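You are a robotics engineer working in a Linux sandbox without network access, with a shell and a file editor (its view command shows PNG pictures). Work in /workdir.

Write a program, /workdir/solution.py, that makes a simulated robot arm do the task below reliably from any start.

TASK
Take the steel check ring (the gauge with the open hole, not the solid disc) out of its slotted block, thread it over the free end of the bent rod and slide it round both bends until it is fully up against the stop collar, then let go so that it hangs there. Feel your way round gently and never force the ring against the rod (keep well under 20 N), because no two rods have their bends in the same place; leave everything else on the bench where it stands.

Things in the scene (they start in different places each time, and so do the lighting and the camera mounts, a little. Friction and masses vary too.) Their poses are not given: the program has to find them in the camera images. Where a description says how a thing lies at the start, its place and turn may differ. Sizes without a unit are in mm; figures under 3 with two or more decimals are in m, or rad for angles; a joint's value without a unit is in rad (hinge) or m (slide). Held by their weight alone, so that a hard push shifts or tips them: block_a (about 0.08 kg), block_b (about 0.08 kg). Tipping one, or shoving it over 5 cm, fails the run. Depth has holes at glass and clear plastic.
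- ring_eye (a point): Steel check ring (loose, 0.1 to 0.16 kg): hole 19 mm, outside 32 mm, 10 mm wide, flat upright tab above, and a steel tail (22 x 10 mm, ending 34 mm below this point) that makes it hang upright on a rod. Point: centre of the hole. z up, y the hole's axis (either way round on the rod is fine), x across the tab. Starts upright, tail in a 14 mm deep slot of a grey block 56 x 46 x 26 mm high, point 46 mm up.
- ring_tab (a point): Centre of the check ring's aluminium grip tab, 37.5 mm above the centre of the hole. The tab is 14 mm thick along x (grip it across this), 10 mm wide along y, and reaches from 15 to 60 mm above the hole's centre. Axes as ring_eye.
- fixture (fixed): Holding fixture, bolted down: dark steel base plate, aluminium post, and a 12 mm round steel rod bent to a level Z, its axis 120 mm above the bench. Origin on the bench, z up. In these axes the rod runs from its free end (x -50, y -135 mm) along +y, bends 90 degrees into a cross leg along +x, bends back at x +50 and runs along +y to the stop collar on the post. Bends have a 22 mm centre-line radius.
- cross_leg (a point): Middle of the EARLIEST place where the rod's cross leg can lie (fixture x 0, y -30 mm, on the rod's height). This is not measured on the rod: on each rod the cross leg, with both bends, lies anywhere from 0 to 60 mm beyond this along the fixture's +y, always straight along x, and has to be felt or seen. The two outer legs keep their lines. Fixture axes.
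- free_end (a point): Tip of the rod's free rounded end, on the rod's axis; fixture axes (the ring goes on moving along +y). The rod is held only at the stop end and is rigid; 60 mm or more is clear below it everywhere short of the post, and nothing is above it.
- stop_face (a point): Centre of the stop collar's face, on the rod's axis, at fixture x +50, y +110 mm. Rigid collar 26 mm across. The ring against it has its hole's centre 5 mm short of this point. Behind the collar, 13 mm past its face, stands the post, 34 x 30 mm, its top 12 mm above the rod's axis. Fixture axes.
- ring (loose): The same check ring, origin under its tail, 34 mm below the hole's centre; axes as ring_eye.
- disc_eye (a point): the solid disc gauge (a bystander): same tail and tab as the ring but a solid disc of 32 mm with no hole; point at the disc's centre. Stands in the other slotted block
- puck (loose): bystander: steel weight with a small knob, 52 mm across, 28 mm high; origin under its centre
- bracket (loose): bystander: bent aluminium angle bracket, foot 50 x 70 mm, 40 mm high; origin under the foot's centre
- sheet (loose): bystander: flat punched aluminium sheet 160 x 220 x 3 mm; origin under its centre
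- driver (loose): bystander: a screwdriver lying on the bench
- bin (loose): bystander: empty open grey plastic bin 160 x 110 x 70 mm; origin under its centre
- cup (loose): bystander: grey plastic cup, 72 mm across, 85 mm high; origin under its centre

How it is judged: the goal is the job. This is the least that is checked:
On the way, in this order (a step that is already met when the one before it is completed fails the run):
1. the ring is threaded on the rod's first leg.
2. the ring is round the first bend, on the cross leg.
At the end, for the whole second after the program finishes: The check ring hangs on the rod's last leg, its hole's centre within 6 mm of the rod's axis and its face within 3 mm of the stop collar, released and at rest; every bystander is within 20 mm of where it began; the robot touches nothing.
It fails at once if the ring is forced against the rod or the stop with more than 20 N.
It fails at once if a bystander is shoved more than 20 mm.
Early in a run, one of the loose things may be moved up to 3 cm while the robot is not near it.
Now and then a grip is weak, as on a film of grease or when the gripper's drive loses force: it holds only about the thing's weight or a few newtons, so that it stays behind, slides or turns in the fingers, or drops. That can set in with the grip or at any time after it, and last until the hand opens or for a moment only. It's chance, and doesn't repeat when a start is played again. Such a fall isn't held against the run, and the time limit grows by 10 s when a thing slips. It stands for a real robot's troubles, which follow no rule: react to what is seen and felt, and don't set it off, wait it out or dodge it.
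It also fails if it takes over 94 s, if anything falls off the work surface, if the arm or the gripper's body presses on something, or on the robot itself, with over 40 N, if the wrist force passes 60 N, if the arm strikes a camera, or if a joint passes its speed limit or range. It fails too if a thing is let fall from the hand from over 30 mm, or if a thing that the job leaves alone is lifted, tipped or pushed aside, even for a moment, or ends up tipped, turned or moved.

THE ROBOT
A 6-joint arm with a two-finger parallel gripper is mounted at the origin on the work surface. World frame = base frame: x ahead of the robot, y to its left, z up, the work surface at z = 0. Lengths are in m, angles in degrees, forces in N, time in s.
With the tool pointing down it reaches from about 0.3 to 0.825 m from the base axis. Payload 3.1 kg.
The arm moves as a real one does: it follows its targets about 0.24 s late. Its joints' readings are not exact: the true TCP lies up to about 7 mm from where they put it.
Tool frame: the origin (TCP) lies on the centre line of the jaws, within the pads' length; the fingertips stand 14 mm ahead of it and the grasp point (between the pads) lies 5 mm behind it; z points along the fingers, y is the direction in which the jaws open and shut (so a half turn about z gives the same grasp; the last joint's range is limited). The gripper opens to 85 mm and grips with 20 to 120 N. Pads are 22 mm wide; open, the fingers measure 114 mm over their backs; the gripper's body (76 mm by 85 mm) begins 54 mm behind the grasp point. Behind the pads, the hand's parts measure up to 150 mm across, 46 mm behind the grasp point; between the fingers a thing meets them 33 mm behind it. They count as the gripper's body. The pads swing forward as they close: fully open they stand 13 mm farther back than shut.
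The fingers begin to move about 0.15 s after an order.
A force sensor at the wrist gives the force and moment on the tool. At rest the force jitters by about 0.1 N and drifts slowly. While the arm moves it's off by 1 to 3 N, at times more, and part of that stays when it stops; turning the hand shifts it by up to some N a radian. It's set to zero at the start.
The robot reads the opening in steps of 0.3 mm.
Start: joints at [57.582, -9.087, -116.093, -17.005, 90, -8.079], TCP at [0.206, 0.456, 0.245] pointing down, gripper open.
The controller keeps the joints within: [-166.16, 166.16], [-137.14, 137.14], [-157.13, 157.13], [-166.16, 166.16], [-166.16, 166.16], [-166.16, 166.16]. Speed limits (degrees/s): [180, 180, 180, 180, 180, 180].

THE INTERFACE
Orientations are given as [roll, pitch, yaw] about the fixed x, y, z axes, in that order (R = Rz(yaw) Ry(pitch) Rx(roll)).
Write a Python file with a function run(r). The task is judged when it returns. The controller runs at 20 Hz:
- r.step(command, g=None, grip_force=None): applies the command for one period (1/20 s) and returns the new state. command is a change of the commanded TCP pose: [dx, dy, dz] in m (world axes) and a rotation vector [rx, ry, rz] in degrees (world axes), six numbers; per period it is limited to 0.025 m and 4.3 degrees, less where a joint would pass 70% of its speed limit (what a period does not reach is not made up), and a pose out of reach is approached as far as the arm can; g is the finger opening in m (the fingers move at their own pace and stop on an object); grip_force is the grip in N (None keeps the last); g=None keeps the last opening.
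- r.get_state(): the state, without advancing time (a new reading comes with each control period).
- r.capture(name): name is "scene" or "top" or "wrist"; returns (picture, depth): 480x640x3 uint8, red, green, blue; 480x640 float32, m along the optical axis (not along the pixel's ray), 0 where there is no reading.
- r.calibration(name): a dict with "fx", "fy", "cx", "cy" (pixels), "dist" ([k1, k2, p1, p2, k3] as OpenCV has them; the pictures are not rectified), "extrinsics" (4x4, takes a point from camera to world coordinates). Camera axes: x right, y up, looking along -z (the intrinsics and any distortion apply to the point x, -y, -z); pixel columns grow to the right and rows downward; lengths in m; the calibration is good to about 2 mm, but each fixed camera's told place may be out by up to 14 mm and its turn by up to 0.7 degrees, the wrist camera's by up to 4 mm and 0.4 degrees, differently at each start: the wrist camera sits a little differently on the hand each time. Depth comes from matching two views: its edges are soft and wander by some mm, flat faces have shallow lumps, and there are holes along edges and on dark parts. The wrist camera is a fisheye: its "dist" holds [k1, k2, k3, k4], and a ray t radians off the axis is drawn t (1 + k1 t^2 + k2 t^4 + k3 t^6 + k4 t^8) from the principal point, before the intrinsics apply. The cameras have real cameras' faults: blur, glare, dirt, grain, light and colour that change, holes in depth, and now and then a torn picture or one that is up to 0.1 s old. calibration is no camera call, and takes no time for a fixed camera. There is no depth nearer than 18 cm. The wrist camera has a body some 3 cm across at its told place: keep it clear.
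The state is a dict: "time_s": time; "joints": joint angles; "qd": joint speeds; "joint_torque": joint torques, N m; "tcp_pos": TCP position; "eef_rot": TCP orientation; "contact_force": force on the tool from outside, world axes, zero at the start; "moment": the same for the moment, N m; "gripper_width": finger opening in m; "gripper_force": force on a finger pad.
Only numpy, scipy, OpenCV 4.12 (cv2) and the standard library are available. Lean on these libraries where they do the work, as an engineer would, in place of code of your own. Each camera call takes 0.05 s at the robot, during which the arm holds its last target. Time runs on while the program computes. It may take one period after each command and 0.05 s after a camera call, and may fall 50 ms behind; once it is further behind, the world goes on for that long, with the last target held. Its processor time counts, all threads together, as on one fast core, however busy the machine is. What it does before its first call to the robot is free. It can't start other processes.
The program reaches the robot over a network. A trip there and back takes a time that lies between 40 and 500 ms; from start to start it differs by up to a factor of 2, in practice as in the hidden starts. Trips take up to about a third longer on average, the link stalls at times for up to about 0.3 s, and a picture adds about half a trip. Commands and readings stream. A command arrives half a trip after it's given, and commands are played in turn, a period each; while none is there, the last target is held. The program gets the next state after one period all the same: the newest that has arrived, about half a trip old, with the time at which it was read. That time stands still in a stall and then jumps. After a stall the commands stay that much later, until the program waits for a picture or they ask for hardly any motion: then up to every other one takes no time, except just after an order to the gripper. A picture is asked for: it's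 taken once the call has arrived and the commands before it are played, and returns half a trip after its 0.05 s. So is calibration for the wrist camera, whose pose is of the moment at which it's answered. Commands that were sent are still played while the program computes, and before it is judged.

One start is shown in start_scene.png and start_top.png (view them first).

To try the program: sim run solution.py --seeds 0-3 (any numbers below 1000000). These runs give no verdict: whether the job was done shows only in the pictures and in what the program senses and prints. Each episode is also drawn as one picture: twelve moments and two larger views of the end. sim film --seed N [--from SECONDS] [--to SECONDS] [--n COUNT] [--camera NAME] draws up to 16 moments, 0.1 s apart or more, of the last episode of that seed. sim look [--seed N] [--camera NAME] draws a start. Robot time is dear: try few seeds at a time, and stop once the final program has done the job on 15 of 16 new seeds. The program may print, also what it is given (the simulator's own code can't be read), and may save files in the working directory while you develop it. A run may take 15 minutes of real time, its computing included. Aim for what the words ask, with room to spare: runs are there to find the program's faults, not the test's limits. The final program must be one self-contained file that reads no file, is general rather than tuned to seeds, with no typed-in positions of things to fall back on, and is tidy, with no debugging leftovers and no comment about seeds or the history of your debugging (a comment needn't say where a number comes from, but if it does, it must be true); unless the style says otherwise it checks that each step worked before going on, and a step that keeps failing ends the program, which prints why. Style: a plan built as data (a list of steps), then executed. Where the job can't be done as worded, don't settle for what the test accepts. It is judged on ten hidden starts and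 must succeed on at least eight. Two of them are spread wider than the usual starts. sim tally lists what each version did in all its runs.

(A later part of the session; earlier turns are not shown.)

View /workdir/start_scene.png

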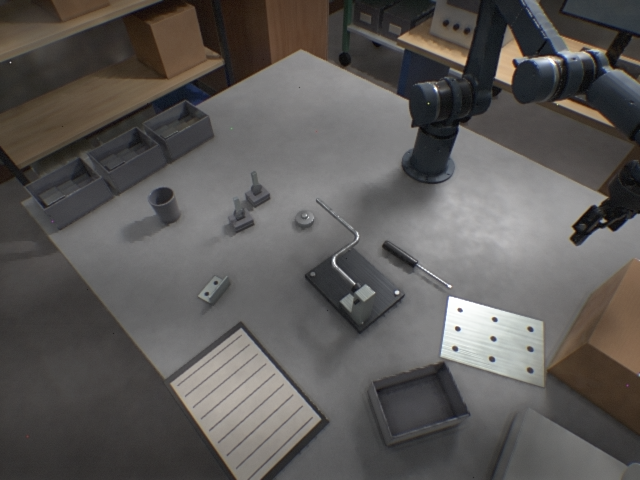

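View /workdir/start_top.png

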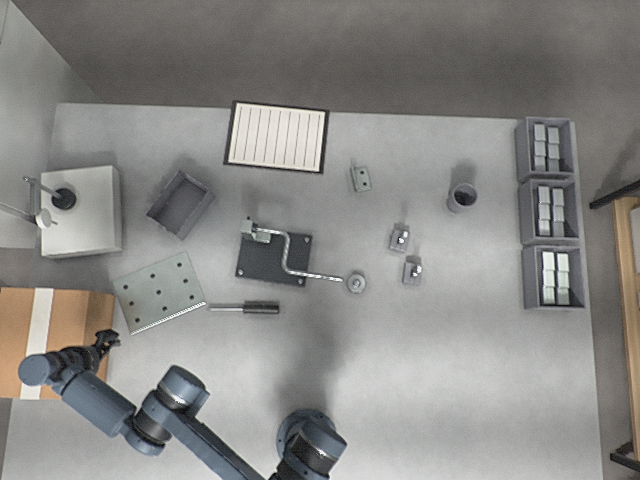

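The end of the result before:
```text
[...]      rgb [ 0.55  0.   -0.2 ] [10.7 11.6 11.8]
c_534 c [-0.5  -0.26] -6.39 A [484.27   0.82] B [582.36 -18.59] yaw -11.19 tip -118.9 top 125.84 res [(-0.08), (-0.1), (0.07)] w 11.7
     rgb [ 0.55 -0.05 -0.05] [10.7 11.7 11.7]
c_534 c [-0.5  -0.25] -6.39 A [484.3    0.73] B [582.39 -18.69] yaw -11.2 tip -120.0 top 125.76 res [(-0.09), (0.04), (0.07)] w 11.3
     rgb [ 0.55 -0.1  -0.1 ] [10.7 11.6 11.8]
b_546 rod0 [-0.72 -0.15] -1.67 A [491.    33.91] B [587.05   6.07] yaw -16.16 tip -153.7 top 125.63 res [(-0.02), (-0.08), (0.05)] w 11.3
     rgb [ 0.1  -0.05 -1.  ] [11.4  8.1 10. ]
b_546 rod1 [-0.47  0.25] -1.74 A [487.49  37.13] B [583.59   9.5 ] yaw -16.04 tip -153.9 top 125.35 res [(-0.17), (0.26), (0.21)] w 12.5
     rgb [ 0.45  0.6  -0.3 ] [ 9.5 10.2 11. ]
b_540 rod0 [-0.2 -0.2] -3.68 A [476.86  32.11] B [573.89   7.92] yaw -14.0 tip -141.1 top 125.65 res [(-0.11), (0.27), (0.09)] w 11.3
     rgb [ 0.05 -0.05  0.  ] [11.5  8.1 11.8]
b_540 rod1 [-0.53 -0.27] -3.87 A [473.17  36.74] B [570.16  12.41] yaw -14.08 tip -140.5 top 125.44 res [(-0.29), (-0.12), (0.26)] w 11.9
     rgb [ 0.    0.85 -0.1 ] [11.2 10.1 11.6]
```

```bash
cd /workdir; cat > solution.py <<'E'
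"""Thread the check ring along the bent rod and leave it hanging against the stop collar.

The fixed cameras give rough places; the wrist camera's depth gives exact ones, and its own
mounting error is solved from three views of the rod. The ring then follows the measured centre
line, giving way whenever the wrist feels the rod. PLAN, at the end, lists the steps.

Metres, radians, newtons. A hand pose is (x, y, z, yaw, tilt): yaw is the heading of the camera's
side of the hand and tilt turns it about the jaws' axis, which stays level.
"""
from collections import deque, namedtuple

import cv2
import numpy as np
from scipy import ndimage
from scipy.optimize import least_squares
from scipy.spatial import cKDTree
from scipy.spatial.transform import Rotation

# The arm
PERIOD = 0.05
START_JOINTS = np.radians([57.582, -9.087, -116.093, -17.005, 90, -8.079])
JOINT_RANGE = np.radians([166.16, 137.14, 157.13, 166.16, 166.16, 166.16]) - np.radians(6)
SHOULDER_Z, UPPER_ARM, FOREARM, SIDE_OFFSET, WRIST_LINK, TOOL_LINK = 0.2342, 0.3381, 0.3563, 0.0703, 0.2077, 0.2185
TOOL_AT_ZERO = np.array([[0.0, -1, 0], [0, 0, -1], [1, 0, 0]])
DOWN = np.diag([1.0, -1, -1])
WIDE, AJAR = 0.085, 0.042
NEAREST_DEPTH = 0.18

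# The fixture, in its own axes
ROD_Z, LEG_X, BEND_R = 0.120, 0.050, 0.022
TIP_Y, CROSS_Y, CROSS_RANGE, STOP_Y = -0.135, -0.030, 0.060, 0.110

# The ring, from the centre of its hole
HOLE_R, RIM_R, HALF_WIDTH = 0.0095, 0.016, 0.005
TAB_TOP, TAB_THICK, TAIL_END = 0.060, 0.014, 0.034
SLOT_Z, BLOCK_Z = 0.046, 0.026
PLAY = 0.0035

# How the job is done
GRIP_FORCE = 30.0
GRIP_ABOVE = 0.048      # TCP above the hole: keeps the held ring within the wrist camera's depth range
LOOK_ABOVE = 0.118      # TCP above the hole when looking at the ring
SURVEY_Z = 0.225        # TCP height for looking at the rod
CARRY_Z = 0.172         # hole height at which the tail clears the rod and the other gauge
LEAD_IN = 0.016         # the ring starts this far short of the free end
LEG_SPEED, BEND_SPEED, ENTRY_SPEED, TOUCH_SPEED, PATH_ACCEL = 0.024, 0.006, 0.010, 0.002, 0.025
FELT = 2.5              # force that counts as touching the rod
GIVE_WAY = 0.0015       # sidestep for each touch


class StepFailed(Exception):
    """A step's check failed. `resume` names the step to go on from; by default it is tried again."""

    def __init__(self, why, resume=None):
        super().__init__(why)
        self.resume = resume


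# ---------------------------------------------------------------- geometry

def norm(v):
    return np.linalg.norm(v, axis=-1)


def wrap(angle):
    return (angle + np.pi) % (2 * np.pi) - np.pi


def turn(axis, angle):
    return Rotation.from_euler(axis, angle).as_matrix()


def heading(yaw):
    return np.array([np.cos(yaw), np.sin(yaw), 0.0])


def up(z):
    return np.array([0.0, 0.0, z])


def hand_axes(pose):
    return turn("z", pose[3]) @ DOWN @ turn("y", pose[4])


def hand_pose(position, yaw, tilt=0.0):
    """The yaw is taken on the turn that the last joint can make."""
    bearing = np.arctan2(position[1], position[0]) - np.arcsin(SIDE_OFFSET / max(norm(position[:2]), SIDE_OFFSET))
    return np.array([*position, bearing + wrap(yaw - bearing), tilt])


def joints_for(pose):
    """Inverse kinematics on the elbow-up branch; None when out of reach or range."""
    axes = hand_axes(pose)
    wrist = pose[:3] - TOOL_LINK * axes[:, 2]
    if norm(wrist[:2]) < 2 * SIDE_OFFSET:
        return None
    q1 = np.arctan2(wrist[1], wrist[0]) - np.arcsin(SIDE_OFFSET / norm(wrist[:2]))
    pitch, q5, roll = Rotation.from_matrix(turn("z", -q1) @ axes @ TOOL_AT_ZERO.T).as_euler("YZY")
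    out = wrist @ heading(q1) - WRIST_LINK * np.sin(pitch)
    rise = wrist[2] - SHOULDER_Z - WRIST_LINK * np.cos(pitch)
    elbow = (out ** 2 + rise ** 2 - UPPER_ARM ** 2 - FOREARM ** 2) / (2 * UPPER_ARM * FOREARM)
    if abs(elbow) > 0.97:
        return None
    bend = np.arccos(elbow)
    q2 = np.arctan2(out, rise) - np.arctan2(FOREARM * np.sin(bend), UPPER_ARM + FOREARM * elbow)
    q = np.array([q1, q2, -bend, wrap(pitch - q2 - bend), q5, -roll])
    return q if np.all(np.abs(q) < JOINT_RANGE) else None


def start_pose():
    """Forward kinematics of the start, where the tool points straight down."""
    q1, q2, q3, _, _, q6 = START_JOINTS
    out = UPPER_ARM * np.sin(q2) + FOREARM * np.sin(q2 - q3) + WRIST_LINK
    z = SHOULDER_Z + UPPER_ARM * np.cos(q2) + FOREARM * np.cos(q2 - q3) - TOOL_LINK
    return hand_pose(turn("z", q1) @ [out, SIDE_OFFSET, z], q1 - q6)


def first_reachable(poses):
    for pose in poses:
        if joints_for(pose) is not None:
            return pose
    raise StepFailed("the pose is out of the arm's reach")


def pose_over(point, yaw, ahead=0.0):
    """Hand pointing down, `ahead` of the point along its yaw; half turned if that is out of range."""
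    return first_reachable(hand_pose(point + ahead * heading(a), a) for a in (yaw, yaw + np.pi))


class Rod:
    """The rod's centre line by distance from the free end, running on straight past both ends."""

    def __init__(self, x, y, yaw, shift, floor=0.0):
        self.params = np.array([x, y, yaw, shift])
        self.origin, self.yaw, self.axes = np.array([x, y, floor]), yaw, turn("z", yaw)
        self.cross_y = CROSS_Y + shift
        arc = BEND_R * np.pi / 2
        self.marks = np.cumsum([self.cross_y - BEND_R - TIP_Y, arc, 2 * (LEG_X - BEND_R), arc,
                                STOP_Y - self.cross_y - BEND_R])
        self.length = self.marks[-1]

    def at(self, s):
        """Point and heading at distance s."""
        a, b, c, d = self.marks[:4]
        first, second = (np.clip(s, a, b) - a) / BEND_R, (np.clip(s, c, d) - c) / BEND_R
        x = -LEG_X + BEND_R * (1 - np.cos(first) + np.sin(second)) + np.clip(s, b, c) - b
        y = TIP_Y + np.minimum(s, a) + BEND_R * (np.sin(first) + 1 - np.cos(second)) + np.maximum(s - d, 0)
        local = np.stack([x, y, np.full_like(x, ROD_Z)], -1)
        return self.origin + local @ self.axes.T, self.yaw + np.pi / 2 - first + second

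    def nearest(self, points):
        """For each point: distance along the rod of its foot, and its offset to the left, in plan."""
        s = np.arange(-0.04, self.length + 0.06, 0.001)
        line, yaw = self.at(s)
        i = cKDTree(line[:, :2]).query(points[..., :2])[1]
        dx, dy = np.moveaxis(points[..., :2] - line[i, :2], -1, 0)
        cos, sin = np.cos(yaw[i]), np.sin(yaw[i])
        return s[i] + dx * cos + dy * sin, dy * cos - dx * sin

    def local(self, points):
        return (points - self.origin) @ self.axes


def ring_distance(p):
    """Signed distance to the ring's surface; x across the tab, y along the hole, z up the tab."""
    def box(*gaps):
        gaps = np.stack(gaps, -1)
        return norm(np.maximum(gaps, 0)) + np.minimum(gaps.max(-1), 0)

    x, y, z = p.T
    side = np.abs(y) - HALF_WIDTH
    eye = box(np.abs(np.hypot(x, z) - (RIM_R + HOLE_R) / 2) - (RIM_R - HOLE_R) / 2, side)
    tab = box(np.abs(x) - TAB_THICK / 2, side, np.abs(z - 0.0375) - 0.0225)
    tail = box(np.abs(x) - 0.011, side, np.abs(z + 0.0235) - 0.0105)
    return np.minimum(eye, np.minimum(tab, tail))


Ring = namedtuple("Ring", "centre axes")


def upright(centre, yaw):
    """A ring standing upright with its hole along the heading."""
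    return Ring(np.asarray(centre, float), turn("z", yaw - np.pi / 2))


def hole_yaw(ring):
    return np.arctan2(ring.axes[1, 0], ring.axes[0, 0]) + np.pi / 2


# ---------------------------------------------------------------- perception

def pixel_rays(calibration, fisheye):
    """Each pixel's ray in camera axes, at unit depth."""
    c = calibration
    matrix = np.array([[c["fx"], 0, c["cx"]], [0, c["fy"], c["cy"]], [0, 0, 1]])
    pixels = np.stack(np.meshgrid(np.arange(640.0), np.arange(480.0)), -1).reshape(-1, 1, 2)
    undistort = cv2.fisheye.undistortPoints if fisheye else cv2.undistortPoints
    xy = undistort(pixels, matrix, np.asarray(c["dist"], float)).reshape(480, 640, 2)
    return np.dstack([xy[..., 0], -xy[..., 1], -np.ones((480, 640))]).astype(np.float32)


def bench_plane(points, about):
    """Slopes along x and y, and height at `about`, of the bench among the points."""
    points = points[np.abs(points[:, 2]) < 0.04]
    if len(points) < 200:
        raise StepFailed("the bench is not in the depth picture")
    terms = np.c_[points[:, :2] - about[:2], np.ones(len(points))]
    plane = np.array([0, 0, np.median(points[:, 2])])
    for band in (0.012, 0.006, 0.003, 0.002):
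        near = np.abs(terms @ plane - points[:, 2]) < band
        plane = np.linalg.lstsq(terms[near], points[near, 2], rcond=None)[0]
    return plane


def fixed_cloud(r, name):
    """What a fixed camera sees within the arm's reach, with z as the height above the bench."""
    depth, calibration = r.capture(name)[1], r.calibration(name)
    mount = np.asarray(calibration["extrinsics"])
    points = (pixel_rays(calibration, False) * depth[..., None])[depth > 0] @ mount[:3, :3].T + mount[:3, 3]
    reach = norm(points[:, :2])
    points = points[(reach > 0.22) & (reach < 0.88) & (points[:, 0] > 0.1)]
    plane = bench_plane(points[::10], np.zeros(2))
    points[:, 2] -= points[:, :2] @ plane[:2] + plane[2]
    return points


class View:
    """A wrist depth picture in the arm's own coordinates, turned about the TCP to level the bench."""

    def __init__(self, depth, rays, tcp, axes, mount):
        self.depth, self.tcp, self.axes = depth, tcp, axes
        eye, camera = axes @ mount[:3, 3], axes @ mount[:3, :3]
        sample = (rays[::5, ::5] * depth[::5, ::5, None])[depth[::5, ::5] > 0] @ camera.T + eye
        plane = bench_plane(sample[norm(sample[:, :2] - eye[:2]) < 0.25] + tcp, tcp)
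        level = Rotation.from_rotvec([-plane[1], plane[0], 0]).as_matrix()
        self.floor, self.eye = plane[2], tcp + level @ eye
        self.rays = rays @ (level @ camera).T.astype(np.float32)
        self.grid = self.rays * depth[..., None] + self.eye.astype(np.float32)

    def points_near(self, centre, radius):
        """Points within a radius, in plan, without the smeared ones along depth edges."""
        near = (self.depth > 0) & (np.hypot(self.grid[..., 0] - centre[0], self.grid[..., 1] - centre[1]) < radius)
        kernel = np.ones((3, 3), np.uint8)
        farthest = cv2.dilate(self.depth, kernel)
        nearest = cv2.erode(np.where(self.depth > 0, self.depth, np.float32(9)), kernel)
        smeared = (self.depth - nearest > 0.006) & (farthest - self.depth > 0.006)
        return self.grid[near & ~smeared].astype(float)


def clusters(points, cell):
    """Groups of points that are connected in plan."""
    if not len(points):
        return []
    i, j = ((points[:, :2] - points[:, :2].min(0)) / cell).astype(int).T
    occupied = np.zeros((i.max() + 1, j.max() + 1), bool)
    occupied[i, j] = True
    labels = ndimage.label(occupied, np.ones((3, 3)))[0][i, j]
    return [points[labels == k] for k in np.flatnonzero(np.bincount(labels) >= 5)]


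def rough_rod(points):
    """The Z shape at the rod's height, with the post as its thick end."""
    fits = []
    for group in clusters(points[np.abs(points[:, 2] - ROD_Z - 0.003) < 0.023], 0.016):
        xy = np.unique(np.round(group[:, :2] / 0.004), axis=0) * 0.004
        if not 60 < len(xy) < 900:
            continue
        mean = xy.mean(0)
        axis = np.linalg.svd(xy - mean, full_matrices=False)[2][0]
        along = (xy - mean) @ axis
        if not 0.22 < np.ptp(along) < 0.38:
            continue
        middle = mean + axis * (along.max() + along.min()) / 2
        if np.sum(along > along.max() - 0.04) < np.sum(along < along.min() + 0.04):
            axis = -axis
        seen = cKDTree(xy)

        def misfit(q):
            rod = Rod(*q)
            line = rod.at(np.linspace(0, rod.length + 0.04, 180))[0][:, :2]
            ends = np.maximum(seen.query(line[[0, 3, -1]])[0] - 0.002, 0)
            return np.r_[cKDTree(line).query(xy)[0], 3 * ends]

        diagonal = np.arctan2(STOP_Y - TIP_Y, 2 * LEG_X)
        guess = [*middle, np.arctan2(axis[1], axis[0]) - diagonal, CROSS_RANGE / 2]
        fit = least_squares(misfit, guess, loss="soft_l1", f_scale=0.005, x_scale=[1, 1, 10, 1], max_nfev=25)
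        fits.append((np.sqrt(np.mean(fit.fun ** 2)), tuple(fit.x)))
    return Rod(*min(fits)[1]) if fits and min(fits)[0] < 0.011 else None


def rough_gauges(points):
    """Places of slim uprights, as tall as a gauge, that stand alone on something block high."""
    places = []
    for group in clusters(points[(points[:, 2] > 0.055) & (points[:, 2] < 0.113)], 0.008):
        top = group[:, 2].max()
        if np.ptp(group[:, :2], axis=0).max() > 0.05 or top < 0.072:
            continue
        place = np.median(group[group[:, 2] > top - 0.02, :2], 0)
        gap, z = norm(points[:, :2] - place), points[:, 2]
        base, around = z[gap < 0.03], z[(gap > 0.03) & (gap < 0.055)]
        if (np.mean(np.abs(base - BLOCK_Z) < 0.008) > 0.2 and np.mean(around < 0.012) > 0.4
                and np.mean((around > 0.04) & (around < 0.095)) < 0.06):
            places.append(place)
    return places


def rod_band(view, rod):
    """Where the rod's pixels cross the level of its axis: a band centred on its centre line."""
    blind = cv2.morphologyEx((view.depth == 0).astype(np.uint8), cv2.MORPH_OPEN, np.ones((7, 7), np.uint8))
    clear = cv2.dilate(blind, np.ones((25, 25), np.uint8)) == 0
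    high = np.abs(view.grid[..., 2] - view.floor - ROD_Z) < 0.02
    rays = view.rays[clear & high & (view.depth > 0)].astype(float)
    reach = (view.floor + ROD_Z - view.eye[2]) / rays[:, 2]
    band = (view.eye + rays * reach[:, None])[reach > NEAREST_DEPTH + 0.012]
    return band[norm(band[:, :2] - rod.origin[:2]) < 0.22]


def fit_rod(views, rod, solve_mount):
    """Fit the rod to wrist views. Also gives the camera's shift and turn on the hand, in tool axes."""
    bands = [rod_band(view, rod) for view in views]

    def corrected(mount):
        return [(band - view.tcp) @ turn("z", -mount[2]).T + view.tcp + view.axes @ [*mount[:2], 0]
                for band, view in zip(bands, views)]

    def model(q):
        return Rod(q[0], q[1], q[2], rod.params[3], np.mean([view.floor for view in views]))

    q = np.r_[rod.params[:3], 0, 0, 0]
    for gate in (0.04, 0.016, 0.011):
        s, side = model(q).nearest(np.vstack(corrected(q[3:])))
        on_rod = np.flatnonzero((np.abs(side) < gate) & (s > 0.008) & (s < rod.length - 0.02))
        if len(on_rod) < 600:
            raise StepFailed("too little of the rod is in view")
        used = on_rod if gate < 0.012 else on_rod[::7]

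        def misfit(q):
            side = model(q).nearest(np.vstack(corrected(q[3:]))[used])[1]
            return np.r_[side, q[3:] * (0.3 if solve_mount else 1000.0)]

        fit = least_squares(misfit, q, x_scale=[1, 1, 10, 1, 1, 10], max_nfev=8, ftol=1e-5)
        q = fit.x
    if np.std(fit.fun) > 0.0042:
        raise StepFailed("the rod's shape does not fit the depth pictures")

    # The band fixes where the bends are; the free end then fixes how far along the rod they are.
    rod, tips = model(q), []
    for band in corrected(q[3:]):
        x, y, _ = rod.local(band).T
        y = np.sort(y[(np.abs(x + LEG_X) < 0.003) & (np.abs(y - TIP_Y) < 0.04)])
        if len(y) > 60:
            tips.append(y[1] - TIP_Y)
    if not tips:
        raise StepFailed("the rod's free end is not in view")
    slide = min(tips) if np.ptp(tips) > 0.003 else np.mean(tips)
    origin = rod.origin + slide * rod.axes[:, 1]
    return Rod(origin[0], origin[1], rod.yaw, rod.params[3] - slide, origin[2]), q[3:]


def fit_ring(points, guesses, turns):
    """Best fit of the ring's surface to the points, turning only about the named axes of the ring.

    Returns the ring and which of the points lie on it."""
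    if len(points) < 60:
        return None, np.zeros(len(points), bool)
    free = np.eye(3)[["xyz".index(axis) for axis in turns]]

    def moved(ring, q):
        return Ring(ring.centre + q[:3], ring.axes @ Rotation.from_rotvec(q[3:] @ free).as_matrix())

    def refine(ring, cloud, scale):
        def misfit(q):
            centre, axes = moved(ring, q)
            return np.r_[ring_distance((cloud - centre) @ axes), 0.002 * q[3:]]

        fit = least_squares(misfit, np.zeros(3 + len(free)), loss="cauchy", f_scale=scale,
                            x_scale=[0.003] * 3 + [0.1] * len(free), max_nfev=15, ftol=1e-4)
        return fit.cost, moved(ring, fit.x)

    few = points[::len(points) // 250 + 1]
    ring = min((refine(guess, few, 0.002) for guess in guesses), key=lambda fit: fit[0])[1]
    ring = refine(ring, points, 0.0008)[1]
    return ring, np.abs(ring_distance((points - ring.centre) @ ring.axes)) < 0.0015


def standing_gauge(view, place, hole_z):
    """The upright gauge nearest to a place; its pose, or None."""
    points = view.points_near(place, 0.08)
    height = points[:, 2] - view.floor - hole_z
    tabs = [group[:, :2].mean(0) for group in clusters(points[np.abs(height - TAB_TOP + 0.006) < 0.012], 0.004)
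            if len(group) > 30 and np.ptp(group[:, :2], axis=0).max() < 0.03]
    if not tabs:
        return None
    tab = min(tabs, key=lambda xy: norm(xy - place[:2]))
    points = points[(norm(points[:, :2] - tab) < 0.022) & (height > -0.015) & (height < TAB_TOP + 0.008)]
    guesses = [upright([*tab, view.floor + hole_z], yaw) for yaw in np.arange(4) * np.pi / 4]
    ring, on_ring = fit_ring(points, guesses, "xz")
    return ring if ring and on_ring.mean() > 0.6 else None


def hole_depth(view, gauge):
    """How far behind the gauge's near face the camera sees, through the middle of its eye."""
    eye, rays = (view.eye - gauge.centre) @ gauge.axes, view.rays[view.depth > 0] @ gauge.axes
    reach = (np.sign(eye[1]) * HALF_WIDTH - eye[1]) / rays[:, 1]
    from_centre = norm((eye + rays * reach[:, None])[:, ::2])
    behind = (view.depth[view.depth > 0] - reach) * norm(rays)
    middle = from_centre < 0.006
    return np.median(behind[middle]) if middle.sum() > 15 else None


# ---------------------------------------------------------------- the robot

class Robot:
    """Motion, force and the wrist camera."""

    def __init__(self, r):
        self.r, self.target, self.opening = r, start_pose(), WIDE
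        calibration = r.calibration("wrist")
        self.state = r.get_state()
        self.rays = pixel_rays(calibration, True)
        tool = np.eye(4)
        tool[:3, :3], tool[:3, 3] = self.axes(), self.state["tcp_pos"]
        self.mount = np.linalg.inv(tool) @ calibration["extrinsics"]
        self.recent = deque(maxlen=6)
        self.free_readings, self.tool_bias, self.zero = [], np.zeros(3), np.zeros(3)

    def axes(self):
        return Rotation.from_euler("xyz", self.state["eef_rot"], degrees=True).as_matrix()

    def width(self):
        return self.state["gripper_width"]

    def holds_tab(self):
        return abs(self.width() - TAB_THICK) < 0.003

    def step(self, pose):
        spin = Rotation.from_matrix(hand_axes(pose) @ hand_axes(self.target).T).as_rotvec(degrees=True)
        self.state = self.r.step(np.r_[pose[:3] - self.target[:3], spin], self.opening, GRIP_FORCE)
        self.target = np.array(pose)
        self.recent.append((self.axes(), np.array(self.state["contact_force"])))

    def wait(self, seconds):
        for _ in range(round(seconds / PERIOD)):
            self.step(self.target)

    def settle(self, within=0.0006, timeout=2.0):
        """Hold the target until the readings have caught up with it."""
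        for _ in range(round(timeout / PERIOD)):
            self.step(self.target)
            twist = Rotation.from_matrix(self.axes() @ hand_axes(self.target).T).magnitude()
            if norm(self.state["tcp_pos"] - self.target[:3]) < within and twist < 5 * within:
                return

    def move(self, *poses, speed=0.35, stop=None):
        """Straight lines through the poses, easing in and out of each; False if `stop` ended it."""
        for pose in poses:
            start, change = self.target, pose - self.target
            joints = [joints_for(start + u * change) for u in np.linspace(0, 1, 9)]
            if any(q is None for q in joints):
                raise StepFailed("the move leaves the arm's range")
            sweep = max(8 * np.abs(np.diff(joints, axis=0)).max(), 1.2 * norm(change[3:]))
            distance = norm(change[:3])
            seconds = max(np.pi / 2 * distance / speed, np.pi / 2 * sweep / 1.6, 2 * np.sqrt(distance))
            for u in np.linspace(0, np.pi, int(seconds / PERIOD) + 3)[1:]:
                self.step(start + change * (1 - np.cos(u)) / 2)
                if stop and stop():
                    return False
        return True

    def shifted(self, offset):
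        return self.target + np.r_[offset, 0, 0]

    def travel(self, pose, clear_z, stop=None):
        """Up to a clear height if below it, across, and down."""
        over = np.r_[pose[:2], max(pose[2], clear_z), pose[3:]]
        poses = [self.shifted(up(clear_z - self.target[2]))] if self.target[2] < clear_z - 0.002 else []
        return self.move(*poses, over, *([pose] if pose[2] < clear_z else []), stop=stop)

    def creep(self, direction, distance, speed, force):
        """Move slowly until pushed back with the force; the TCP's place at that moment, or None."""
        for _ in range(round(distance / speed / PERIOD)):
            self.step(self.shifted(direction * speed * PERIOD))
            if self.force() @ direction < -force:
                return np.array(self.state["tcp_pos"])
        return None

    def grip(self, opening):
        """Set the fingers and wait until they have moved and stopped."""
        before, widths = self.width(), deque(maxlen=4)
        self.opening = opening
        for _ in range(round(2.5 / PERIOD)):
            self.step(self.target)
            widths.append((self.state["time_s"], self.width()))
            span, change = np.ptp(widths, axis=0)
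            moved = abs(self.width() - before) > 0.002
            if abs(self.width() - opening) < 0.002 or (moved and span > 0.12 and change < 0.0004):
                return

    def force(self, samples=3):
        """Outside force on the hand, less the sensor's bias, part of which turns with the hand."""
        readings = [force - axes @ self.tool_bias for axes, force in list(self.recent)[-samples:]]
        return np.mean(readings, axis=0) - self.zero

    def tare(self):
        self.zero = self.zero + self.force(6)

    def learn_bias(self):
        """Call at rest with the hand empty and touching nothing."""
        self.free_readings += list(self.recent)[-3:]
        axes, forces = (np.array(column) for column in zip(*self.free_readings))
        terms = np.vstack([*(axes - axes.mean(0)), 0.1 * np.eye(3)])
        self.tool_bias = np.linalg.lstsq(terms, np.r_[(forces - forces.mean(0)).ravel(), 0, 0, 0], rcond=None)[0]
        self.tare()

    def look(self):
        self.settle()
        depth = self.r.capture("wrist")[1]
        self.step(self.target)
        return View(depth, self.rays, np.array(self.state["tcp_pos"]), self.axes(), self.mount)

    def correct_mount(self, dx, dy, twist):
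        correction = np.eye(4)
        correction[:3, :3], correction[:2, 3] = turn("z", twist), (dx, dy)
        self.mount = correction @ self.mount


# ---------------------------------------------------------------- the job

# The ring as it sits in the hand after a good grip, in tool axes.
GOOD_GRIP = Ring(up(GRIP_ABOVE), np.array([[0.0, 1, 0], [1, 0, 0], [0, 0, -1]]))


def lean(held):
    """How far the held ring has turned about the jaws' axis."""
    return np.arctan2(-held.axes[0, 2], -held.axes[2, 2])


class Job:
    """The steps of PLAN. Each one checks its result and raises StepFailed if that is wrong."""

    def __init__(self, r):
        self.r, self.robot = r, Robot(r)
        self.rod, self.places = None, []
        self.ring = None            # where it was last seen standing or hanging
        self.held = GOOD_GRIP       # where it is in the hand
        self.half_turn = 0.0        # pi if the camera has to trail the ring along the rod
        self.s = -LEAD_IN           # how far along the rod the ring is
        self.offset = np.zeros(3)   # correction to the rod's place, learnt by touch

    # -- finding things

    def survey(self):
        self.rod, self.places = None, []
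        for camera in ("top", "scene"):
            points = fixed_cloud(self.r, camera)
            self.rod = self.rod or rough_rod(points)
            self.places += [place for place in rough_gauges(points)
                            if all(norm(place - known) > 0.045 for known in self.places)]
            if self.rod and len(self.places) >= 2:
                break
        if not self.rod or not self.places:
            raise StepFailed("the fixed cameras do not show the rod and a gauge")

    def measure_rod(self):
        robot, rod, views = self.robot, self.rod, []
        for x, y, yaw in ((0.03, 0.04, np.pi / 2), (-0.04, rod.cross_y - 0.02, 0), (-0.04, -0.14, np.pi / 2)):
            robot.travel(pose_over(np.r_[rod.origin[:2], 0] + rod.axes @ [x, y, SURVEY_Z], rod.yaw + yaw), SURVEY_Z)
            views.append(robot.look())
            robot.learn_bias()
        self.rod, mount_error = fit_rod(views, rod, True)
        if norm(mount_error[:2]) > 0.012 or abs(mount_error[2]) > 0.03:
            raise StepFailed("the views of the rod disagree", "survey")
        robot.correct_mount(*mount_error)
        for self.half_turn in (0.0, np.pi):
            if all(joints_for(self.pose_on_rod(s)) is not None for s in (-LEAD_IN, *self.rod.marks)):
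                return
        raise StepFailed("the hand cannot follow the rod either way round")

    def find_ring(self):
        """Look into each gauge's eye at a slant, between the open fingers."""
        robot = self.robot
        for place in sorted(self.places, key=lambda place: norm(place - robot.target[:2])):
            yaw = self.rod.yaw + np.pi / 2
            for _ in range(3):
                robot.travel(pose_over(np.r_[place, SLOT_Z + LOOK_ABOVE], yaw, 0.07), SLOT_Z + LOOK_ABOVE)
                view = robot.look()
                gauge = standing_gauge(view, place, SLOT_Z)
                if not gauge:
                    break
                sight = (view.eye - gauge.centre) / norm(view.eye - gauge.centre)
                depth = hole_depth(view, gauge) if abs(sight @ gauge.axes[:, 1]) > 0.35 else None
                if depth is None:
                    place, yaw = gauge.centre[:2], yaw + wrap(2 * (hole_yaw(gauge) - yaw)) / 2
                elif depth > 0.005:
                    self.ring = gauge
                    return
                else:
                    break
        raise StepFailed("no gauge shows an open hole", "survey")

    def see_held_ring(self):
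        """Measure the ring in the hand; how far it has shifted and turned since the last time."""
        if not self.robot.holds_tab():
            return np.inf, np.inf
        for _ in range(2):
            view = self.robot.look()
            points = view.points_near(view.tcp, 0.09)
            s, side = self.rod.nearest(points)
            height = points[:, 2] - self.rod.origin[2]
            from_rod = np.hypot(side, height - ROD_Z)
            on_fixture = ((s > -0.003) & (from_rod < 0.008)) | (s > self.rod.length - 0.002)
            local = (points[~on_fixture & (height > BLOCK_Z + 0.005)] - view.tcp) @ view.axes
            local = local[(np.abs(local[:, 1]) < 0.022) & (norm(local) < GRIP_ABOVE + TAIL_END + 0.03)]
            guesses = [self.held] + [Ring(turn("y", a) @ up(GRIP_ABOVE + 0.004), turn("y", a) @ GOOD_GRIP.axes)
                                     for a in (-0.25, 0.0, 0.25)]
            held, on_ring = fit_ring(local, guesses, "x")
            if held and on_ring.sum() > 100 and on_ring.mean() > 0.5:
                change = norm(held.centre - self.held.centre), abs(lean(held) - lean(self.held))
                self.held = held
                return change
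        return np.inf, np.inf

    # -- taking the ring

    def take(self, centre, yaw):
        """Come down over the upright tab from above it and close on it."""
        robot = self.robot
        grasp = hand_pose(centre + up(GRIP_ABOVE), yaw)
        robot.opening = AJAR
        robot.move(np.r_[grasp[:2], centre[2] + TAB_TOP + 0.022, grasp[3:]])
        robot.settle(0.003)
        robot.tare()
        if not robot.move(grasp, speed=0.06, stop=lambda: robot.force()[2] > 6):
            robot.move(robot.shifted(up(0.04)))
            raise StepFailed("the fingers met something on the way down")
        robot.settle(0.001)
        robot.grip(0.0)
        self.held = GOOD_GRIP
        if not robot.holds_tab():
            self.let_go()
            raise StepFailed("the fingers did not close on the tab")

    def let_go(self):
        """Open and rise clear of the tab."""
        self.robot.grip(AJAR)
        self.robot.move(self.robot.shifted(up(LOOK_ABOVE - GRIP_ABOVE)), speed=0.15)
        self.robot.opening = WIDE

    def pick(self):
        robot = self.robot
        yaw = robot.target[3] + wrap(2 * (hole_yaw(self.ring) - robot.target[3])) / 2
        robot.move(pose_over(self.ring.centre + up(LOOK_ABOVE), yaw))
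        view = robot.look()
        robot.learn_bias()
        ring = standing_gauge(view, self.ring.centre, self.ring.centre[2] - view.floor)
        if not ring or norm(ring.centre - self.ring.centre) > 0.04:
            raise StepFailed("the ring is no longer standing there", "find fallen ring")
        self.ring = ring
        tab = ring.centre + GRIP_ABOVE * ring.axes[:, 2]
        self.take(tab - up(GRIP_ABOVE), robot.target[3] + wrap(2 * (hole_yaw(ring) - robot.target[3])) / 2)
        robot.move(robot.shifted(up(0.009)), speed=0.03)
        shift, turned = self.see_held_ring()
        if shift > 0.004 or turned > 0.1:
            robot.move(robot.shifted(up(-0.009 + min(max(self.held.centre[2] - GRIP_ABOVE, 0), 0.009))))
            self.let_go()
            raise StepFailed("the ring did not come up with the hand")

    def carry(self):
        robot = self.robot
        self.s = -LEAD_IN

        def dropped():
            return not robot.holds_tab()

        if (robot.move(robot.shifted(up(0.012)), speed=0.05, stop=dropped)
                and robot.travel(self.pose_on_rod(self.s), self.rod.origin[2] + CARRY_Z + GRIP_ABOVE, dropped)
                and np.isfinite(self.see_held_ring()[0])):
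            robot.move(self.pose_on_rod(self.s))
            robot.settle()
            robot.wait(0.2)
            robot.tare()
            return
        raise StepFailed("the ring fell out of the hand", "find fallen ring")

    def find_fallen_ring(self):
        raise StepFailed("todo")

    # -- along the rod

    def pose_on_rod(self, s):
        """The hand pose that puts the held ring upright and centred on the rod at s."""
        point, yaw = self.rod.at(s)
        yaw, tilt = yaw + self.half_turn, -lean(self.held)
        return hand_pose(point + self.offset - hand_axes([0, 0, 0, yaw, tilt]) @ self.held.centre, yaw, tilt)

    def speed_limit(self, goal):
        """The fastest speed from which the ring can still slow for the tip, the bends and the goal."""
        a, b, c, d = self.rod.marks[:4]
        zones = [(-1.0, 0.008, ENTRY_SPEED), (a, b, BEND_SPEED), (c, d, BEND_SPEED), (goal, 1.0, TOUCH_SPEED)]
        return min(LEG_SPEED, *(np.sqrt(speed ** 2 + 2 * PATH_ACCEL * max(start - self.s, 0))
                                for start, end, speed in zones if self.s <= end))

    def slip_error(self):
        on_rod = self.s > 0.004
        return StepFailed("the ring slipped in the fingers", "take ring on rod" if on_rod else "find fallen ring")

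    def check_grip(self):
        shift, turned = self.see_held_ring()
        if shift > 0.002 or turned > 0.07:
            if self.s > 0.004 or not np.isfinite(shift):
                raise self.slip_error()

    def slide(self, mark, beyond):
        """Follow the centre line to a place on the rod, stopping and giving way at each touch."""
        robot, goal = self.robot, np.r_[0, self.rod.marks][mark] + beyond
        speed, touches = 0.0, 0
        while self.s < goal:
            speed = min(speed + PATH_ACCEL * PERIOD, self.speed_limit(goal))
            self.s = min(self.s + speed * PERIOD, goal)
            robot.step(self.pose_on_rod(self.s))
            if not robot.holds_tab():
                raise self.slip_error()
            if norm(robot.force()) > FELT:
                speed, touches = 0.0, touches + 1
                self.give_way()
                if touches > 5:
                    raise StepFailed("the ring keeps catching on the rod")
        self.check_grip()

    def give_way(self):
        """Go back to where the touch was felt, and sidestep along its force."""
        robot = self.robot
        force = robot.force()
        felt_at = self.rod.nearest(robot.state["tcp_pos"] + robot.axes() @ self.held.centre - self.offset)[0]
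        along = heading(self.rod.at(felt_at)[1])
        across = force - (force @ along) * along
        if norm(across) > FELT / 2:
            self.offset = self.offset + GIVE_WAY * across / norm(across)
        self.s = min(self.s, felt_at - 0.001)
        robot.move(self.pose_on_rod(self.s), speed=0.03)
        self.check_grip()
        robot.move(self.pose_on_rod(self.s), speed=0.03)
        if norm(robot.force(6)) < FELT:
            robot.tare()

    def seat(self):
        """Feel for the collar, then lower the ring onto the rod there and let go."""
        robot, along = self.robot, heading(self.rod.at(self.rod.length)[1])
        robot.tare()
        touch = robot.creep(along, 0.010, TOUCH_SPEED, 1.5)
        if touch is None:
            raise StepFailed("the collar was not felt", "take ring on rod")
        self.s += (touch - self.pose_on_rod(self.s)[:3]) @ along - 0.0005
        robot.move(self.pose_on_rod(self.s))
        robot.settle()
        robot.creep(up(-1), PLAY - 0.0005, 2 * TOUCH_SPEED, 1.5)
        robot.settle()
        self.let_go()

    def hanging_ring(self):
        """Look at the ring on the rod from above; its pose, or None."""
        point, yaw = self.rod.at(self.s)
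        self.robot.move(hand_pose(point + up(LOOK_ABOVE), yaw + self.half_turn))
        view = self.robot.look()
        points = view.points_near(point, 0.07)
        points = points[points[:, 2] > point[2] + 0.016]
        tab = points[points[:, 2] > point[2] + 0.035]
        if len(tab) < 30:
            return None
        point, yaw = self.rod.at(self.rod.nearest(np.median(tab, axis=0))[0])
        ring, on_ring = fit_ring(points, [upright(point - up(PLAY), yaw)], "xy")
        return ring if ring and on_ring.mean() > 0.6 else None

    def take_ring_on_rod(self):
        self.let_go()
        ring = self.hanging_ring()
        if not ring:
            raise StepFailed("the ring is not on the rod", "find fallen ring")
        self.s = self.rod.nearest(ring.centre + GRIP_ABOVE * ring.axes[:, 2])[0]
        point, yaw = self.rod.at(self.s)
        self.take(point - up(PLAY), yaw + self.half_turn)
        self.robot.move(self.pose_on_rod(self.s), speed=0.01)

    def check_result(self):
        ring = self.hanging_ring()
        if not ring:
            raise StepFailed("the ring is not seen on the rod")
        print("final", self.rod.local(ring.centre), ring.axes[:, 2], self.s - self.rod.length)


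Step = namedtuple("Step", "name action args then", defaults=((), None))
TRIES = 3

PLAN = [
    Step("survey", Job.survey),
    Step("measure rod", Job.measure_rod),
    Step("find ring", Job.find_ring),
    Step("pick", Job.pick),
    Step("carry", Job.carry),
    Step("thread", Job.slide, (0, 0.025)),
    Step("first leg", Job.slide, (1, -0.002)),
    Step("first bend", Job.slide, (3, -0.002)),
    Step("second bend", Job.slide, (5, -HALF_WIDTH - 0.004)),
    Step("seat", Job.seat),
    Step("check result", Job.check_result, then="done"),
    # Only reached when a check sends the plan here.
    Step("take ring on rod", Job.take_ring_on_rod, then="thread"),
    Step("find fallen ring", Job.find_fallen_ring, then="pick"),
]


def run(r):
    job = Job(r)
    names = [step.name for step in PLAN] + ["done"]
    failures = dict.fromkeys(names, 0)
    name = names[0]
    while name != "done":
        step = PLAN[names.index(name)]
        try:
            step.action(job, *step.args)
            print(f"{job.robot.state['time_s']:5.1f} s  {name}: ok")
            name = step.then or names[names.index(name) + 1]
        except StepFailed as failure:
            print(f"{job.robot.state['time_s']:5.1f} s  {name}: {failure}")
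            failures[name] += 1
            if failures[name] >= TRIES:
                print(f"Giving up: '{name}' failed {TRIES} times.")
                return
            name = failure.resume or name
    print("The ring hangs against the collar.")
E
cat > devtail.py <<'E'

import pickle as _pk, os as _os
_run=run; LOG=[]; SHOTS=[]; JOB=[]; MARK=[]
np.set_printoptions(precision=2,suppress=True,linewidth=200)
class _R:
    def __init__(s,r): s.r=r
    def __getattr__(s,k): return getattr(s.r,k)
    def capture(s,n):
        a=s.r.capture(n); SHOTS.append((n,a,s.r.get_state(),len(LOG))); return a
_st=Robot.step
def _step(self,pose):
    _st(self,pose); LOG.append((self.target.copy(),self.state,self.force(1),JOB[0].s if JOB else 0,JOB[0].held if JOB else None))
Robot.step=_step
_ji=Job.__init__
def _init(self,r):
    _ji(self,r); JOB.append(self); self.mount0=self.robot.mount.copy()
Job.__init__=_init
def _wrap(o,name,fmt):
    f=o[name] if isinstance(o,dict) else getattr(o,name)
    def g(*a,**k):
        v=f(*a,**k); print('      ',name,fmt(a,v)); return v
    o.__setitem__(name,g) if isinstance(o,dict) else setattr(o,name,g)
_G=globals()
_wrap(_G,'fit_rod',lambda a,v:(v[0].params*1e3,v[1]*1e3,[round(x.floor*1e3,2) for x in a[0]]))
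_wrap(_G,'hole_depth',lambda a,v:v and round(v*1e3,1))
_wrap(_G,'fit_ring',lambda a,v:(v[0] and (v[0].centre*1e3,v[0].axes[:,2],round(np.degrees(hole_yaw(v[0])))),int(v[1].sum()),len(v[1])))
_wrap(Job,'give_way',lambda a,v:(round(a[0].s*1e3),a[0].offset*1e3))
def run(r):
    try: _run(_R(r))
    finally:
        j=JOB[0]; key=int(abs(r.calibration('top')['extrinsics'][0][3])*1e7); print('key',key)
        _pk.dump(dict(log=[(a,b,c,d,tuple(e) if e else None) for a,b,c,d,e in LOG],shots=SHOTS,rod=(*j.rod.params,j.rod.origin[2]) if j.rod else None,mount0=j.mount0,mount=j.robot.mount,cal={n:r.calibration(n) for n in('top','scene','wrist')}),open(f'd/r{key}.pkl','wb'))
E
cat > t1.py <<'E'
from solution import *
import pickle,time
np.set_printoptions(precision=3,suppress=True,linewidth=200)
print(start_pose(),np.degrees(joints_for(start_pose())))
class R:
    def capture(s,n):return D[n][0]
    def calibration(s,n):return D[n][1]
for s in range(12):
    D=pickle.load(open(f'd/a_{s}.pkl','rb'))
    for n in('top','scene'):
        t=time.time();P=fixed_cloud(R(),n);print(s,n,rough_rod(P).params,np.array(rough_gauges(P)).ravel(),round(time.time()-t,2))
c=D['wrist'][1];rays=pixel_rays(c,True)
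for k,q in(('546',[.547,.008,-.303,.044]),('540',[.54,.022,-.244,.032])):
    V={}
    for n,(im,dep),c,st,cmd in pickle.load(open(f'd/b_{k}.pkl','rb'))[0]:
        T=np.eye(4);T[:3,:3]=Rotation.from_euler('xyz',st['eef_rot'],degrees=True).as_matrix();T[:3,3]=st['tcp_pos'];t=time.time()
        V[n]=v=View(dep,rays,T[:3,3],T[:3,:3],np.linalg.inv(T)@c['extrinsics'])
        if n[0]=='g':
            g=standing_gauge(v,cmd[:2,3]-(.05*cmd[:2,0] if n[2]=='b' else 0),SLOT_Z);print(n,g and (g.centre*1e3,g.axes[:,2],np.degrees(hole_yaw(g)),hole_depth(v,g)),time.time()-t)
    t=time.time();r,m=fit_rod([V['rod0'],V['rod1']],Rod(*q),True);print(r.params,m*1e3,time.time()-t)
E
OMP_NUM_THREADS=1 python3 t1.py
```

```text
[0.206 0.456 0.245 1.146 0.   ] [  57.582   -9.087 -116.093  -17.006   90.      -8.079]
0 top [ 0.547  0.009 -0.304  0.043] [ 0.585 -0.295  0.619 -0.181] 0.15
0 scene [ 0.526  0.004 -0.307  0.044] [ 0.571 -0.295  0.607 -0.18 ] 0.12
1 top [0.629 0.079 0.24  0.01 ] [ 0.492 -0.167  0.647 -0.131] 0.14
1 scene [0.643 0.056 0.223 0.015] [ 0.512 -0.188  0.662 -0.149] 0.15
2 top [ 0.54   0.021 -0.244  0.033] [ 0.45  -0.238  0.65  -0.302] 0.14
2 scene [ 0.522  0.028 -0.258  0.032] [ 0.438 -0.225  0.631 -0.289] 0.13
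3 top [0.489 0.168 0.012 0.001] [ 0.463 -0.334  0.636 -0.25 ] 0.12
3 scene [0.486 0.174 0.015 0.005] [ 0.47  -0.326  0.637 -0.243] 0.12
4 top [ 0.533  0.011 -0.204  0.009] [ 0.474 -0.203  0.532 -0.307] 0.13
4 scene [ 0.534  0.007 -0.205  0.01 ] [ 0.482 -0.208  0.543 -0.311  0.598  0.085] 0.14
5 top [ 0.527 -0.005  0.078 -0.004] [ 0.565 -0.318  0.586 -0.236] 0.15
5 scene [ 0.528 -0.011  0.081 -0.004] [ 0.574 -0.323  0.599 -0.237] 0.11
6 top [ 0.554  0.076 -0.083  0.054] [ 0.423 -0.204  0.549 -0.211] 0.11
6 scene [ 0.566  0.078 -0.09   0.055] [ 0.439 -0.196  0.563 -0.205] 0.14
7 top [ 0.489  0.205 -0.164  0.013] [ 0.431 -0.309  0.526 -0.248] 0.13
7 scene [ 0.482  0.209 -0.195  0.015] [ 0.42  -0.296  0.515 -0.235] 0.11
8 top [0.559 0.143 0.133 0.047] [ 0.455 -0.305  0.6   -0.282] 0.13
8 scene [0.568 0.145 0.132 0.048] [ 0.468 -0.299] 0.12
9 top [0.539 0.157 0.113 0.033] [ 0.524 -0.198  0.66  -0.291] 0.14
9 scene [0.516 0.147 0.122 0.041] [ 0.508 -0.196  0.639 -0.288] 0.12
10 top [ 0.508  0.028 -0.225  0.023] [ 0.475 -0.255  0.644 -0.219] 0.12
10 scene [ 0.507  0.034 -0.229  0.024] [ 0.481 -0.245  0.646 -0.205] 0.13
11 top [ 0.517  0.152 -0.287  0.003] [ 0.357 -0.355  0.587 -0.281] 0.15
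11 scene [ 0.523  0.139 -0.281  0.007] [ 0.369 -0.367  0.603 -0.29 ] 0.14
g0a (array([ 581.981, -296.036,   43.834]), array([0.   , 0.001, 1.   ]), np.float64(96.35034573047129), np.float64(0.008687019431041616)) 0.09138083457946777
g0b (array([ 581.524, -295.344,   45.63 ]), array([-0.   ,  0.001,  1.   ]), np.float64(95.37613152408008), np.float64(0.011478853449212855)) 0.0764167308807373
g1a (array([ 615.229, -178.383,   43.871]), array([-0.   , -0.001,  1.   ]), np.float64(104.00592062975848), np.float64(-0.0016546945326952564)) 0.08007669448852539
g1b (array([ 614.499, -177.095,   45.516]), array([ 0.   , -0.002,  1.   ]), np.float64(103.67337265709206), np.float64(-0.0005364580853049296)) 0.08343887329101562
[ 0.533  0.006 -0.275  0.048] [ 3.674 -1.725 -0.001] 0.10698843002319336
g0a (array([ 440.674, -238.982,   42.487]), array([-0.001, -0.004,  1.   ]), np.float64(73.64153250194168), np.float64(0.0014459221575322675)) 0.07877731323242188
g0b (array([ 440.616, -238.729,   44.066]), array([-0., -0.,  1.]), np.float64(74.26329559422365), np.float64(7.764683725699908e-05)) 0.07630348205566406
g1a (array([ 634.504, -302.804,   41.868]), array([0.005, 0.006, 1.   ]), np.float64(55.594942753758794), np.float64(0.008724748702278962)) 0.0771794319152832
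g1b (array([ 634.497, -303.085,   43.144]), array([0.001, 0.002, 1.   ]), np.float64(55.066431382629546), np.float64(0.01087420855543264)) 0.09410667419433594
[ 0.525  0.02  -0.246  0.035] [ 4.13 -0.63 -0.  ] 0.1358642578125
```

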